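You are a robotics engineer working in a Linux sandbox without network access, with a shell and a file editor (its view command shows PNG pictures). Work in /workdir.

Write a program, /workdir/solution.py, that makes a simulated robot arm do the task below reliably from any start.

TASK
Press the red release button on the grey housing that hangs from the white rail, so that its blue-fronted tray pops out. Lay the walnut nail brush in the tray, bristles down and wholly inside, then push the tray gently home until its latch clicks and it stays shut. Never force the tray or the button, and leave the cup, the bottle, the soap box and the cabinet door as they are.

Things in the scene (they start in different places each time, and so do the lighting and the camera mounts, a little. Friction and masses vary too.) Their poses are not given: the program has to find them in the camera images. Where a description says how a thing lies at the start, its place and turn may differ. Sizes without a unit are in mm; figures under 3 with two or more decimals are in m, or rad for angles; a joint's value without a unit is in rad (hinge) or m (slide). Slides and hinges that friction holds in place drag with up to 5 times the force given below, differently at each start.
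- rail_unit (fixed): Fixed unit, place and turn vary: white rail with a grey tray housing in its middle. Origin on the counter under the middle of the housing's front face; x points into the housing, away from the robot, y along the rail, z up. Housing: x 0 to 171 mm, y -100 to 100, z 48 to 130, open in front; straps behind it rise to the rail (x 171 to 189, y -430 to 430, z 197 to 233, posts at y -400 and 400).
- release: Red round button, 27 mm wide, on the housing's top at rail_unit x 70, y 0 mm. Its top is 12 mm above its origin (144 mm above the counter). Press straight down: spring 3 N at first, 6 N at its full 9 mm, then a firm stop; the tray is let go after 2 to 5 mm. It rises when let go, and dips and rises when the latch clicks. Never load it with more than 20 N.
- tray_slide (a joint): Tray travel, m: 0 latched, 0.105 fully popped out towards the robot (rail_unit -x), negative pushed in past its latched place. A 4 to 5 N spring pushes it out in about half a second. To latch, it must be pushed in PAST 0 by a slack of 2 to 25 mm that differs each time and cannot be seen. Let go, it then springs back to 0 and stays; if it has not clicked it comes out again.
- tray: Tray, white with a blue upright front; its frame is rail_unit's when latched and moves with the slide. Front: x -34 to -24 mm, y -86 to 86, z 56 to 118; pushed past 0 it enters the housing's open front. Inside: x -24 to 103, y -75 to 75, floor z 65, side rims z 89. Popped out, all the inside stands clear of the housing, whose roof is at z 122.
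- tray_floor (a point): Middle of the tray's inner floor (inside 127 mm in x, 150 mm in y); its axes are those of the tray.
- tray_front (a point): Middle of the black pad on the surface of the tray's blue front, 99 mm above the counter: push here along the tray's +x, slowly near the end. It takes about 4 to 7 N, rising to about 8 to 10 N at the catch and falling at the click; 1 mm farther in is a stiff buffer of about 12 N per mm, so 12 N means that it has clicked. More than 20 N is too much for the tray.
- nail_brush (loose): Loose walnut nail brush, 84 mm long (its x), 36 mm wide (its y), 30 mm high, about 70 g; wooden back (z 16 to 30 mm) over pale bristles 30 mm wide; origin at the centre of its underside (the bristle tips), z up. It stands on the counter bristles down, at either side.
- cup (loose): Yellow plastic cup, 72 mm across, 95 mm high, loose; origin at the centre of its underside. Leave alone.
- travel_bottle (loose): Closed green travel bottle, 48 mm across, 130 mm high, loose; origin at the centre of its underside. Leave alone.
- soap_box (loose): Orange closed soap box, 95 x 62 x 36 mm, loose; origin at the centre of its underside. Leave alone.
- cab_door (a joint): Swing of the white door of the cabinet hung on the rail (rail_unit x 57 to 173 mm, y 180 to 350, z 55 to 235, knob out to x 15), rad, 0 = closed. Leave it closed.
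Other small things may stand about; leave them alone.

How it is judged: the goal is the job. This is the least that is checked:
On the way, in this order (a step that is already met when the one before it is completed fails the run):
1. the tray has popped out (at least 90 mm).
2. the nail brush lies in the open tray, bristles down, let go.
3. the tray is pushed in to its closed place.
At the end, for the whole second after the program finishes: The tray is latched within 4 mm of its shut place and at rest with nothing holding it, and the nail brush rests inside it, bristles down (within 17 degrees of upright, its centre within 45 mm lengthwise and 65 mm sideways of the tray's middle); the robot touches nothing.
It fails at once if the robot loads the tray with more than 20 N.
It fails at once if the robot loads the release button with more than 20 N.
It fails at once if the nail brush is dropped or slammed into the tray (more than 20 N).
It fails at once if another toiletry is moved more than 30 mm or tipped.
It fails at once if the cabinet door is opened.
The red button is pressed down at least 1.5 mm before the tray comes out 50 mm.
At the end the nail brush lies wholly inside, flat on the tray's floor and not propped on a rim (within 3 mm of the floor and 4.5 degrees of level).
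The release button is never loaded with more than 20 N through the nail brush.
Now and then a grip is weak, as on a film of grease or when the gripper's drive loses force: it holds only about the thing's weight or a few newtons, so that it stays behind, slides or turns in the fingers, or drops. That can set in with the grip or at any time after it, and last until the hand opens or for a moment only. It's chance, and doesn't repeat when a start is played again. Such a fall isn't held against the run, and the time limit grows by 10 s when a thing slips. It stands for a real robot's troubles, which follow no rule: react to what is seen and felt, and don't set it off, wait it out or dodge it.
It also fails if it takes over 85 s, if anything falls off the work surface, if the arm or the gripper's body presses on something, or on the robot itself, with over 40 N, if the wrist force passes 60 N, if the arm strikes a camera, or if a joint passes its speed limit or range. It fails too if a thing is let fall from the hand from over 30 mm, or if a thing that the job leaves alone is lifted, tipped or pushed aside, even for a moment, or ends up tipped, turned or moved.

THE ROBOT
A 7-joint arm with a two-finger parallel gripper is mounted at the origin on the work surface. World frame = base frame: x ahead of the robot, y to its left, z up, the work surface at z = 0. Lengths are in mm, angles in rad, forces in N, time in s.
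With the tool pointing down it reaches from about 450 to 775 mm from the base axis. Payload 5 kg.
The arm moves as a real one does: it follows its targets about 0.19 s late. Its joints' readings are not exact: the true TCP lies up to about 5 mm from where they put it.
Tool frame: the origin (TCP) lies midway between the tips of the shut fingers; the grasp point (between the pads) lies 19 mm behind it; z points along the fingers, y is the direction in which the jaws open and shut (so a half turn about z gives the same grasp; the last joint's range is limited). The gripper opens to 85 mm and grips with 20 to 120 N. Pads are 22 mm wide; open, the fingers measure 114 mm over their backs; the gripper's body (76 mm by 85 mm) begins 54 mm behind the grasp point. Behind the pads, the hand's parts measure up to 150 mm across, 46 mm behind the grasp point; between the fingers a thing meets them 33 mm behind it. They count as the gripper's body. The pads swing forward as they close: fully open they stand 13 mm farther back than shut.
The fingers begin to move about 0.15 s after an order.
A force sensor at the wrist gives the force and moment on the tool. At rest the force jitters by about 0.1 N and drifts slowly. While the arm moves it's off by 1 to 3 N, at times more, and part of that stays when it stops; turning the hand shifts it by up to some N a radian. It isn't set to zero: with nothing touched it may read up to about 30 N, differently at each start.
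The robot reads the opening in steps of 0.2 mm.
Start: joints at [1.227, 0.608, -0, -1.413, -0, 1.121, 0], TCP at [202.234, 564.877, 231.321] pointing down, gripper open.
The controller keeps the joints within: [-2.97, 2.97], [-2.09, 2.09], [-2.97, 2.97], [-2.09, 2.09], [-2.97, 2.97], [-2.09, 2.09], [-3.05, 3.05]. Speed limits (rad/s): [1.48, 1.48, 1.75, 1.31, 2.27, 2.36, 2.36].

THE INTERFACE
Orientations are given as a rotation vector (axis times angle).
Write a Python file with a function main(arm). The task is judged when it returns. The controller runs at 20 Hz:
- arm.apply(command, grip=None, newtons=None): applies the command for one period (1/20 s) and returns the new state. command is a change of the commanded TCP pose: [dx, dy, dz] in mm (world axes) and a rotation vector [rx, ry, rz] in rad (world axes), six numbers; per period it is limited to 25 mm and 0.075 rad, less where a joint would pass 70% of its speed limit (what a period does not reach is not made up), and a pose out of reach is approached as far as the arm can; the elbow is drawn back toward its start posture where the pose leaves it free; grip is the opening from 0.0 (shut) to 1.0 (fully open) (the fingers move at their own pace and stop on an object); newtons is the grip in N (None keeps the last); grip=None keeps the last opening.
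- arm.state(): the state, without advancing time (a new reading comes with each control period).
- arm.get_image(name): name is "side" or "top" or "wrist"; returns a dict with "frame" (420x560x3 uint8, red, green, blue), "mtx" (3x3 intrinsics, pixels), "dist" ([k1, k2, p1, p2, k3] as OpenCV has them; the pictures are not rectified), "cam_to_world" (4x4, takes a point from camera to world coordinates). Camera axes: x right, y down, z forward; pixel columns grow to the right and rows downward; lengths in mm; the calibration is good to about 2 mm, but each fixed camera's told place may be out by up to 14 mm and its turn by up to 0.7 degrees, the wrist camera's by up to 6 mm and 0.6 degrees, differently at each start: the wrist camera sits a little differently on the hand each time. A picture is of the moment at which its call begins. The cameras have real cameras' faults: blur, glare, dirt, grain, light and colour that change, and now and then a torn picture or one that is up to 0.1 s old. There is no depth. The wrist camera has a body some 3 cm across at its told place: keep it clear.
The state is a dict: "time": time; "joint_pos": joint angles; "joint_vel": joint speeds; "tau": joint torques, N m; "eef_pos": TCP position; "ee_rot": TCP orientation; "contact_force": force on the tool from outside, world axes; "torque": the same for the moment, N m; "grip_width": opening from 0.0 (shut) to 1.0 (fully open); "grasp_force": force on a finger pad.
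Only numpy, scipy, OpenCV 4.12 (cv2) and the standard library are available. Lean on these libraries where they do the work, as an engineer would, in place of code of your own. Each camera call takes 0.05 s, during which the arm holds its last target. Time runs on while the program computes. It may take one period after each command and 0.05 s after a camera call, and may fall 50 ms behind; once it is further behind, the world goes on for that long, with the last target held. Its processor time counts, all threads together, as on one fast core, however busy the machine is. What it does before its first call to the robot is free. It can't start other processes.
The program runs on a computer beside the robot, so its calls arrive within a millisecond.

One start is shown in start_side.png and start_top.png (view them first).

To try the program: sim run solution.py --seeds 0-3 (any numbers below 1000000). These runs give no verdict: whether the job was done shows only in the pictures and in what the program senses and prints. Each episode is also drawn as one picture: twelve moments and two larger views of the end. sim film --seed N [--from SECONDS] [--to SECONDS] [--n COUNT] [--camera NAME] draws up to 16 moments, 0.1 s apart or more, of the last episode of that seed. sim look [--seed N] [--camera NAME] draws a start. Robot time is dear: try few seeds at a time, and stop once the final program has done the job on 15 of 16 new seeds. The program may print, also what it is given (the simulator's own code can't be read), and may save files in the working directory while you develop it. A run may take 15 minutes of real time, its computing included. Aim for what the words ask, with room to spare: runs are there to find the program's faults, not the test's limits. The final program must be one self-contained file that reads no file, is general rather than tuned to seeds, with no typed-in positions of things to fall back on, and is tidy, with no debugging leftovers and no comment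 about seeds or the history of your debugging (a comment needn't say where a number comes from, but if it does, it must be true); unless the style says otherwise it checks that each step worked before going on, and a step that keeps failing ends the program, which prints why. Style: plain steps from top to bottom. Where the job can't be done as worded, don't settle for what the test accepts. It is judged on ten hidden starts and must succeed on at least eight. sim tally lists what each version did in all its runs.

View /workdir/start_side.png

View /workdir/start_top.png

```bash
cd /workdir; ls -la; sim --help; sim run --help; sim look --help; sim film --help; nproc; python3 -c "import cv2, scipy, numpy; print(cv2.__version__, scipy.__version__, numpy.__version__)"
```

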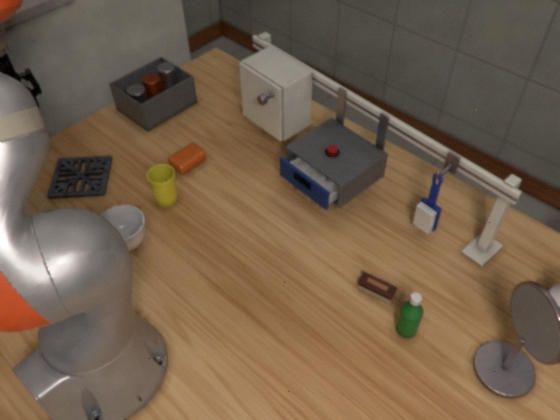

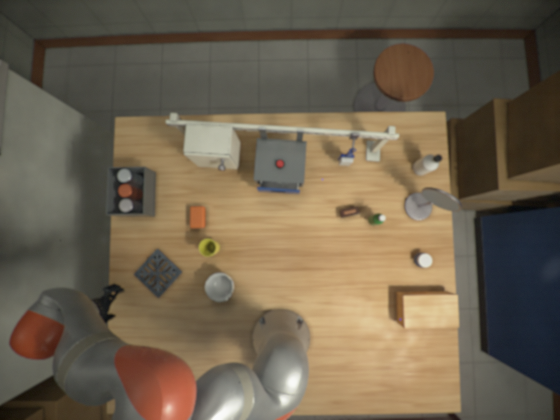

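```text
total 560
drwxr-xr-x  3 agent agent   4096 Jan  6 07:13 .
drwxr-xr-x 23 root  root    4096 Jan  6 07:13 ..
drwxr-xr-x  2 agent agent   4096 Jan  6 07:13 pics
-rw-r--r--  1 agent agent 310141 Jan  1  1970 start_side.png
-rw-r--r--  1 agent agent 248224 Jan  1  1970 start_top.png
usage: sim [-h] {run,look,film,tally} ...

positional arguments:
  {run,look,film,tally}

options:
  -h, --help            show this help message and exit
usage: sim run [-h] [--seeds SEEDS] [--film] program

positional arguments:
  program

options:
  -h, --help     show this help message and exit
  --seeds SEEDS
  --film
usage: sim look [-h] [--seed SEED] [--camera CAMERA]

options:
  -h, --help       show this help message and exit
  --seed SEED
  --camera CAMERA
usage: sim film [-h] [--seed SEED] [--from START] [--to STOP] [--n N]
                [--camera CAMERA]

options:
  -h, --help       show this help message and exit
  --seed SEED
  --from START
  --to STOP
  --n N
  --camera CAMERA
4
4.12.0 1.16.1 2.3.5
```

```bash
cd /workdir; for s in 0 1 2 3 4 5; do sim look --seed $s; done; sim look --seed 0 --camera wrist; ls -la pics; sim tally
```

```text
picture: /workdir/pics/look_1.png
picture: /workdir/pics/look_2.png
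picture: /workdir/pics/look_3.png
picture: /workdir/pics/look_4.png
picture: /workdir/pics/look_5.png
picture: /workdir/pics/look_6.png
picture: /workdir/pics/look_7.png
total 2172
drwxr-xr-x 2 agent agent   4096 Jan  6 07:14 .
drwxr-xr-x 3 agent agent   4096 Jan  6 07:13 ..
-rw-r--r-- 1 agent agent 309500 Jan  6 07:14 look_1.png
-rw-r--r-- 1 agent agent 315683 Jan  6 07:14 look_2.png
-rw-r--r-- 1 agent agent 307066 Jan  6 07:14 look_3.png
-rw-r--r-- 1 agent agent 321823 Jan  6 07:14 look_4.png
-rw-r--r-- 1 agent agent 352567 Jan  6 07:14 look_5.png
-rw-r--r-- 1 agent agent 329410 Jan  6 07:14 look_6.png
-rw-r--r-- 1 agent agent 265749 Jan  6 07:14 look_7.png
no runs yet
```

```bash
cd /workdir; for s in 0 1 2 3 4 5; do sim look --seed $s --camera top; done; python3 -c "
import cv2,numpy as np
im=[cv2.imread(f'pics/look_{i}.png') for i in range(1,14)]
print([i.shape for i in im])
cv2.imwrite('m1.png',np.vstack([np.hstack(im[:3]),np.hstack(im[3:6])]))
cv2.imwrite('m2.png',np.vstack([np.hstack(im[7:10]),np.hstack(im[10:13])]))
"
```

View /workdir/m1.png

View /workdir/m2.png

View /workdir/pics/look_7.png

```text
picture: /workdir/pics/look_8.png
picture: /workdir/pics/look_9.png
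picture: /workdir/pics/look_10.png
picture: /workdir/pics/look_11.png
picture: /workdir/pics/look_12.png
picture: /workdir/pics/look_13.png
[(420, 560, 3), (420, 560, 3), (420, 560, 3), (420, 560, 3), (420, 560, 3), (420, 560, 3), (420, 560, 3), (420, 560, 3), (420, 560, 3), (420, 560, 3), (420, 560, 3), (420, 560, 3), (420, 560, 3)]
```

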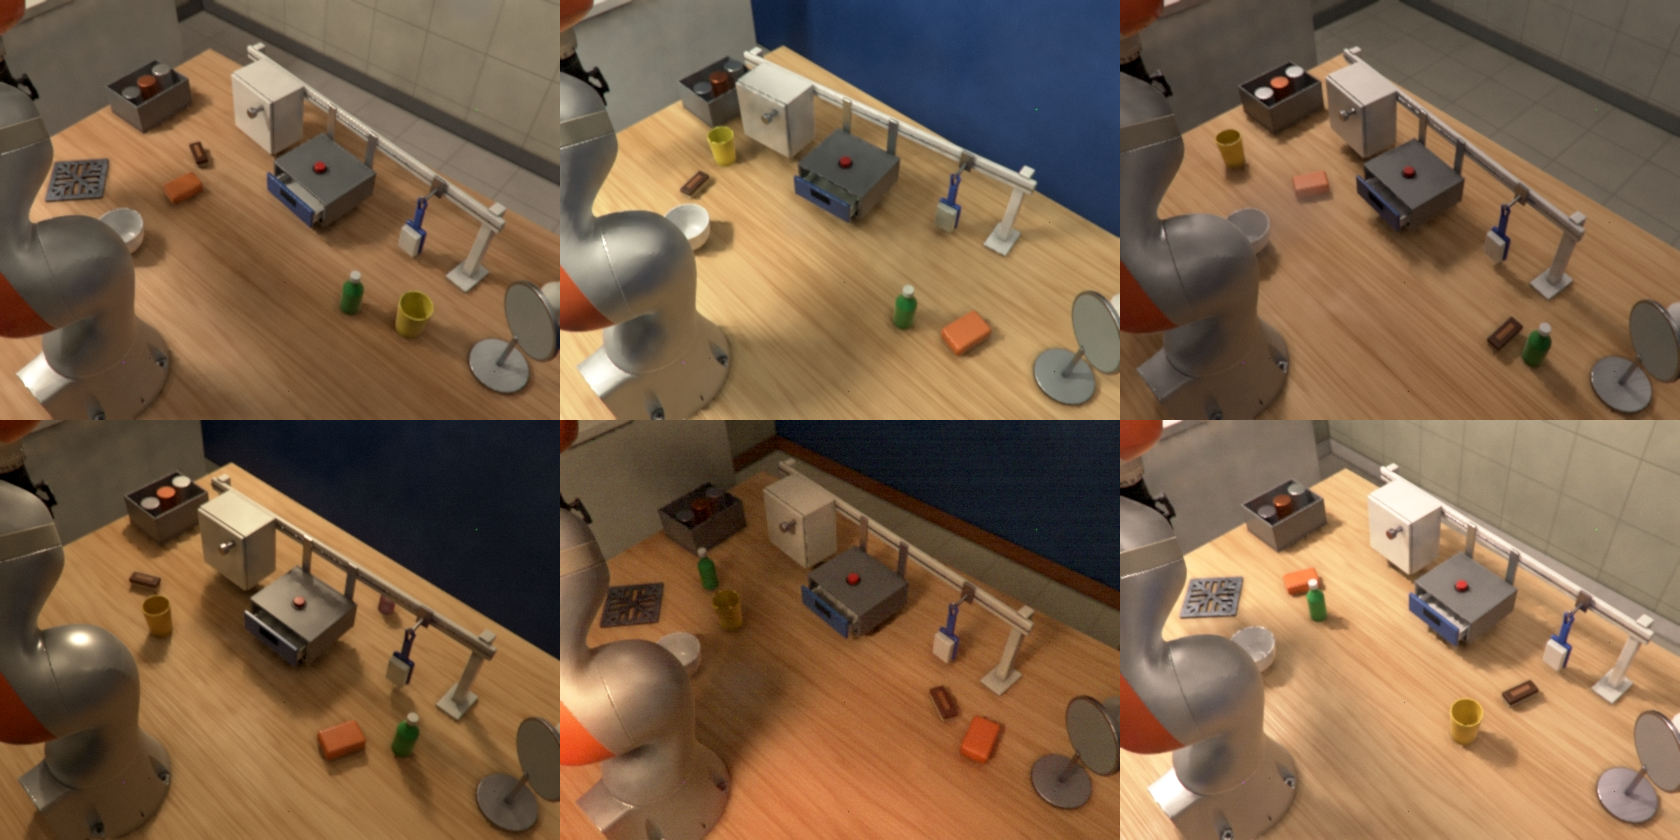

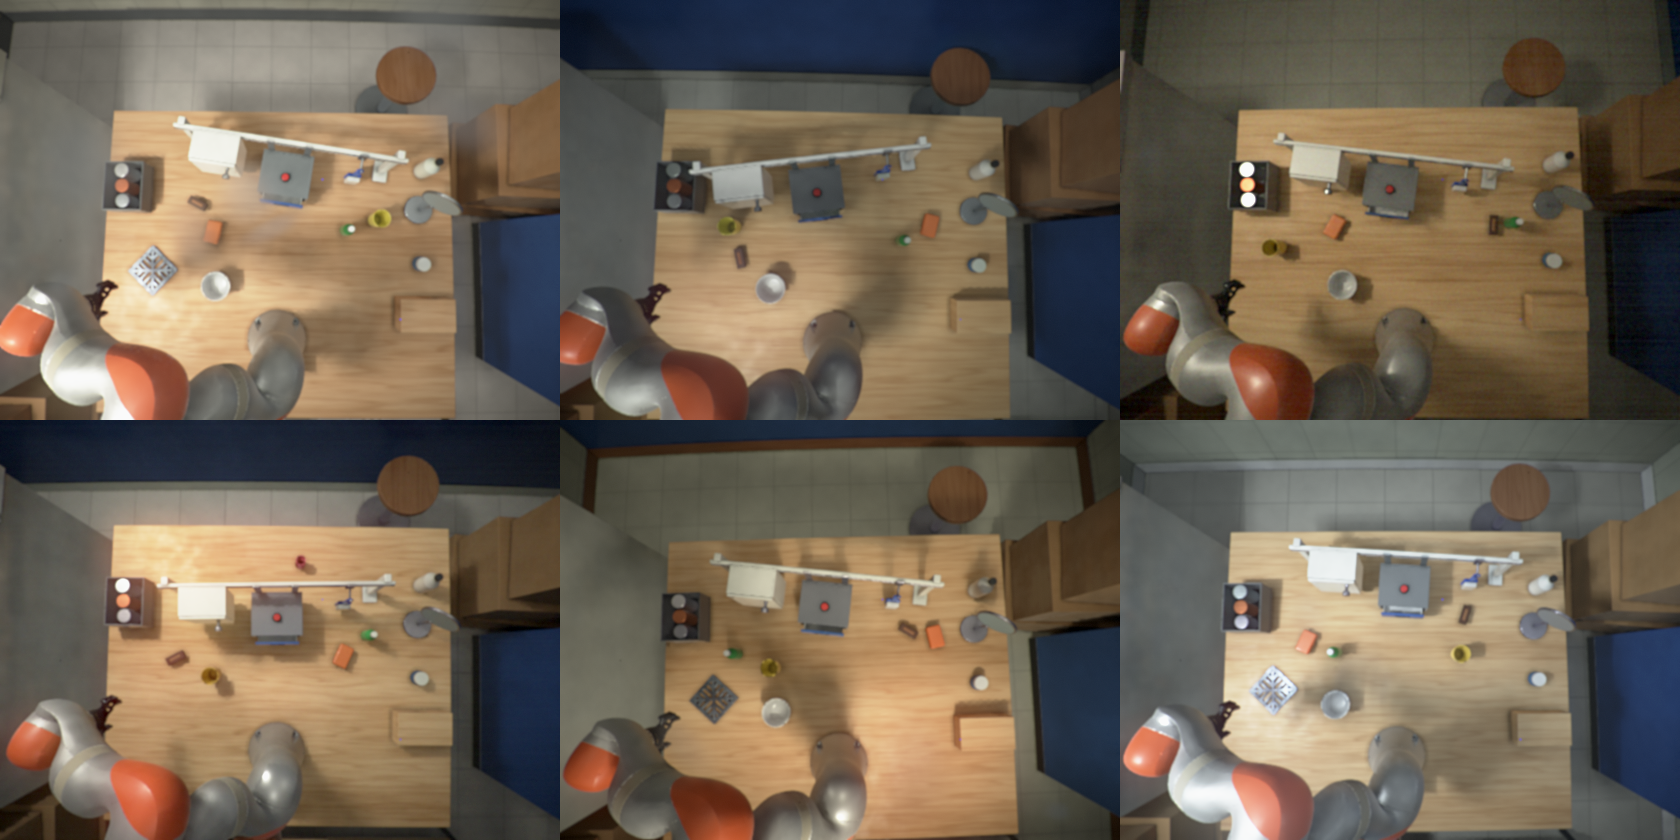

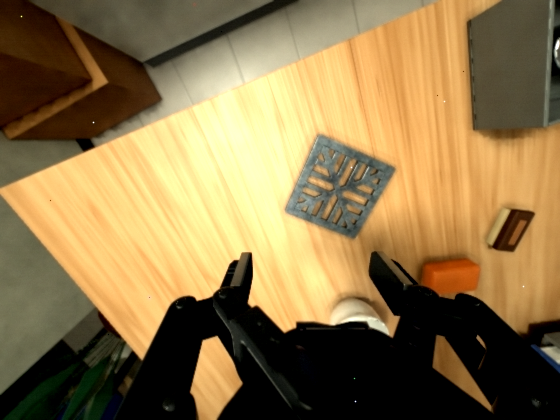

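```bash
cd /workdir; mkdir -p data; cat > probe0.py <<'E'
import numpy as np, pickle
from scipy.spatial.transform import Rotation as R
def main(arm):
    np.set_printoptions(precision=3,suppress=True,linewidth=150)
    s=arm.state(); print(s)
    for n in ['side','top','wrist']:
        im=arm.get_image(n); print(n,{k:np.array(v) for k,v in im.items() if k!='frame'})
    T=np.eye(4);T[:3,:3]=R.from_rotvec(s['ee_rot']).as_matrix();T[:3,3]=s['eef_pos']
    print(T); print(np.linalg.inv(T)@np.array(im['cam_to_world']))
E
sim run probe0.py --seeds 0
```

```text
seed 0: ran (1.45 s)
  peaks (forces smoothed over 0.04 s; joint_speed as a share of its limit): {'wrist_N': 0.03, 'joint_speed': 0.0}
  printed:
    {'time': 0.0, 'joint_pos': array([ 1.227,  0.608,  0.   , -1.413,  0.   ,  1.121,  0.   ]), 'joint_vel': array([-0.001, -0.   , -0.001,  0.   ,  0.   ,  0.001,  0.   ]), 'tau': array([ -0.041, -58.272,  -0.421,  23.838,  -0.638,   0.015,   0.039]), 'eef_pos': array([202.233, 564.888, 231.325]), 'ee_rot': array([-2.569, -1.809, -0.   ]), 'contact_force': array([  6.435,  12.446, -20.852]), 'torque': array([ 0.305, -0.387, -0.139]), 'grasp_force': 0.0, 'grip_width': 0.9998009367681499}
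    side {'mtx': array([[535.85 ,   0.   , 279.5  ],
           [  0.   , 535.85 , 207.283],
           [  0.   ,   0.   ,   1.   ]]), 'dist': array([0.03, 0.  , 0.  , 0.  , 0.  ]), 'cam_to_world': array([[   0.673,   -0.564,    0.479, -121.236],
           [  -0.74 ,   -0.498,    0.452, -605.216],
           [  -0.016,   -0.659,   -0.752, 1066.656],
           [   0.   ,    0.   ,    0.   ,    1.   ]])}
    top {'mtx': array([[292.25,   0.  , 282.75],
           [  0.  , 292.25, 216.  ],
           [  0.  ,   0.  ,   1.  ]]), 'dist': array([-0.03,  0.  ,  0.  ,  0.  ,  0.  ]), 'cam_to_world': array([[   0.005,   -0.997,    0.079,  416.589],
           [  -1.   ,   -0.005,    0.002,  -21.184],
           [  -0.001,   -0.079,   -0.997, 1256.145],
           [   0.   ,    0.   ,    0.   ,    1.   ]])}
    wrist {'mtx': array([[203.461,   0.   , 281.887],
           [  0.   , 203.288, 206.31 ],
           [  0.   ,   0.   ,   1.   ]]), 'dist': array([0., 0., 0., 0., 0.]), 'cam_to_world': array([[  0.941,  -0.319,  -0.109, 212.881],
           [ -0.337,  -0.891,  -0.304, 650.013],
           [ -0.   ,   0.323,  -0.947, 374.467],
           [  0.   ,   0.   ,   0.   ,   1.   ]])}
    [[  0.337   0.941  -0.    202.233]
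     [  0.941  -0.337   0.    564.888]
     [  0.     -0.     -1.    231.325]
     [  0.      0.      0.      1.   ]]
    [[  -0.      -0.947   -0.323   83.736]
     [   1.      -0.      -0.     -18.67 ]
     [   0.      -0.323    0.947 -143.139]
     [   0.       0.       0.       1.   ]]
1 run
```

```bash
cd /workdir; for s in $(seq 6 29); do sim look --seed $s >/dev/null; done; python3 -c "
import cv2,numpy as np
im=[cv2.imread(f'pics/look_{i}.png') for i in range(14,38)]
for k in range(2):
  cv2.imwrite(f'm{k+1}.png',np.vstack([np.hstack([i[30:400,60:540] for i in im[12*k+4*j:12*k+4*j+4]]) for j in range(3)]))
"
```

View /workdir/m1.png

View /workdir/m2.png

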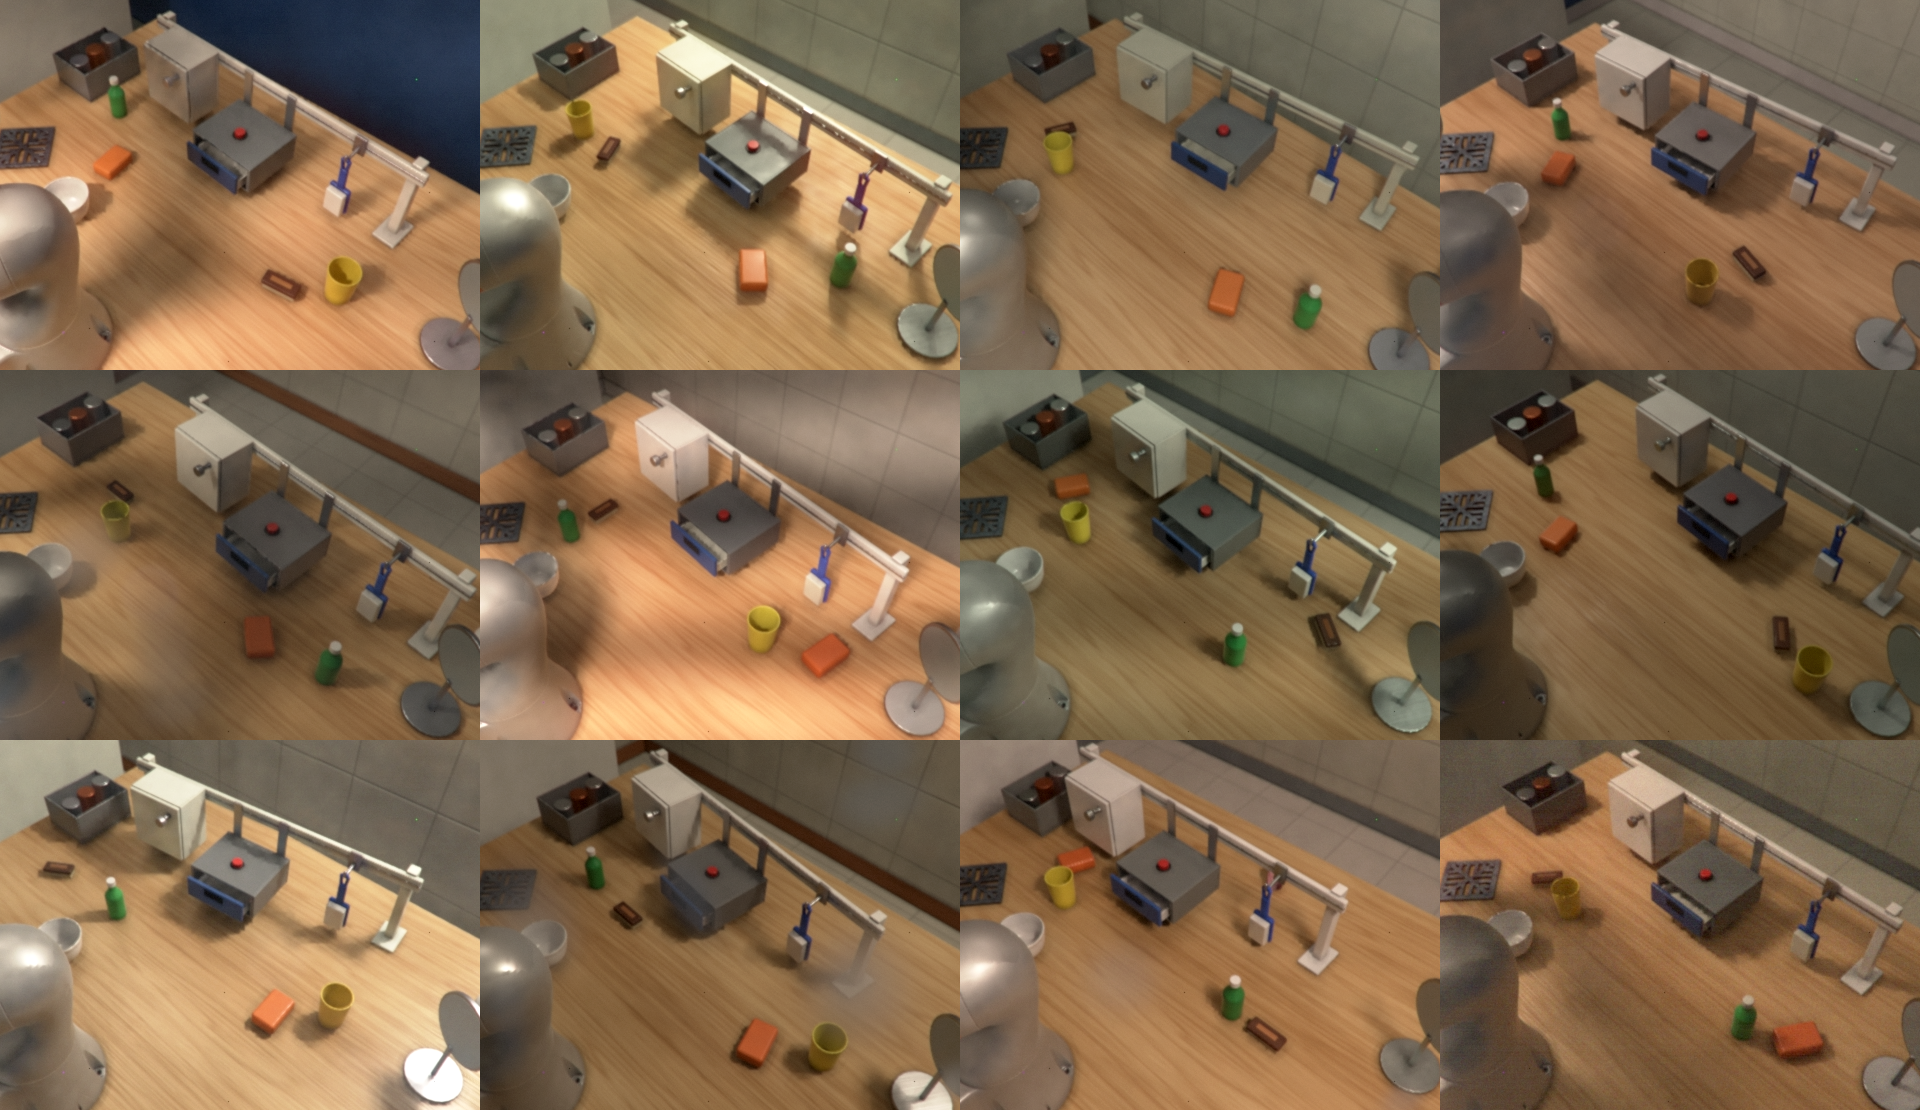

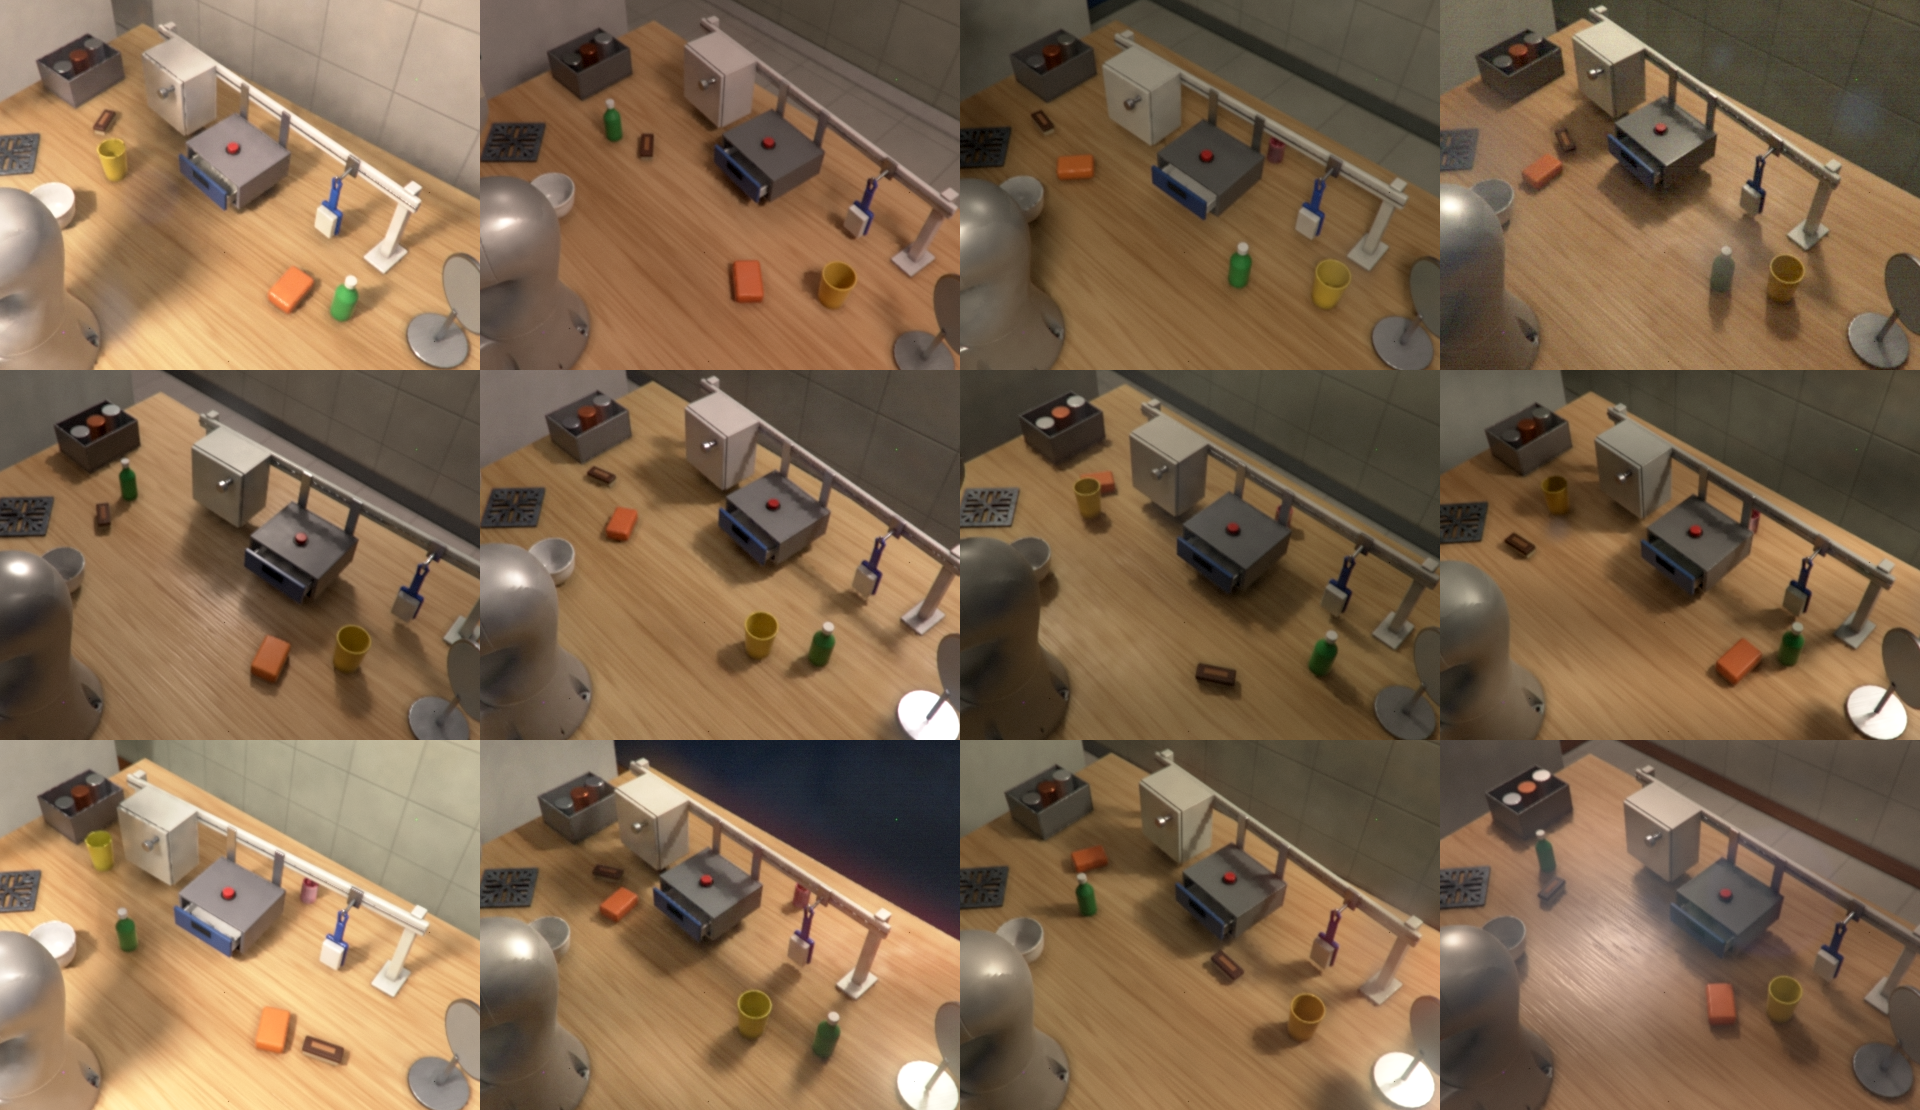

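```bash
cd /workdir; cat > probe1.py <<'E'
import numpy as np, pickle, time
from scipy.spatial.transform import Rotation as R
def down(yaw): return R.from_euler('z',yaw)*R.from_euler('x',np.pi)
def main(arm):
    s=arm.state(); cp=np.array(s['eef_pos']); cr=R.from_rotvec(s['ee_rot'])
    log=[];ims=[]
    def snap(n,tag):
        im=arm.get_image(n); im['tag']=tag; im['state']=arm.state(); im['name']=n; ims.append(im)
    def move(p,r,grip=None,v=300,w=1.0,hold=8):
        nonlocal cp,cr
        d=np.array(p)-cp; a=(r*cr.inv()).as_rotvec()
        n=int(max(np.linalg.norm(d)/v,np.linalg.norm(a)/w,.3)*1.5*20)
        u=np.linspace(0,1,n+1); u=np.diff(3*u**2-2*u**3)
        for k in list(u)+[0]*hold:
            s=arm.apply(np.r_[d*k,a*k],grip=grip); cp=cp+d*k; log.append((cp.copy(),s))
        cr=r
    snap('side','start');snap('top','start');snap('wrist','start')
    move([420,300,230],down(0.6)); snap('wrist','left')
    move([520,0,260],down(0),grip=0); snap('wrist','mid');snap('top','mid');snap('side','mid')
    move([420,-300,230],down(-0.6),grip=.65); snap('wrist','right')
    pickle.dump((log,ims),open(f'data/survey_{time.time():.3f}.pkl','wb'))
E
sim run probe1.py --seeds 2; sim run probe1.py --seeds 8;  sim run probe1.py --seeds 29; sim run probe1.py --seeds 4; ls data; python3 -c "
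import pickle,glob,cv2,numpy as np
rows=[]
for f in sorted(glob.glob('data/survey*')):
    log,ims=pickle.load(open(f,'rb'))
    rows.append(np.hstack([i['frame'][:,:,::-1] for i in ims if i['name']=='wrist' and i['tag']!='start']))
cv2.imwrite('m1.png',np.vstack(rows))
"
```

View /workdir/m1.png

```text
seed 2: ran (7.7 s)
  peaks (forces smoothed over 0.04 s; joint_speed as a share of its limit): {'wrist_N': 1.32, 'joint_speed': 0.34}
seed 2 drawn, picture: /workdir/pics/film_2_2.png
1 run
seed 8: ran (7.7 s)
  peaks (forces smoothed over 0.04 s; joint_speed as a share of its limit): {'wrist_N': 1.32, 'joint_speed': 0.34}
seed 8 drawn, picture: /workdir/pics/film_3_8.png
1 run
seed 29: ran (7.7 s)
  peaks (forces smoothed over 0.04 s; joint_speed as a share of its limit): {'wrist_N': 1.33, 'joint_speed': 0.34}
seed 29 drawn, picture: /workdir/pics/film_4_29.png
1 run
seed 4: ran (7.7 s)
  peaks (forces smoothed over 0.04 s; joint_speed as a share of its limit): {'wrist_N': 1.32, 'joint_speed': 0.34}
seed 4 drawn, picture: /workdir/pics/film_5_4.png
1 run
survey_1799219802.835.pkl
survey_1799219815.092.pkl
survey_1799219827.750.pkl
survey_1799219839.966.pkl
```

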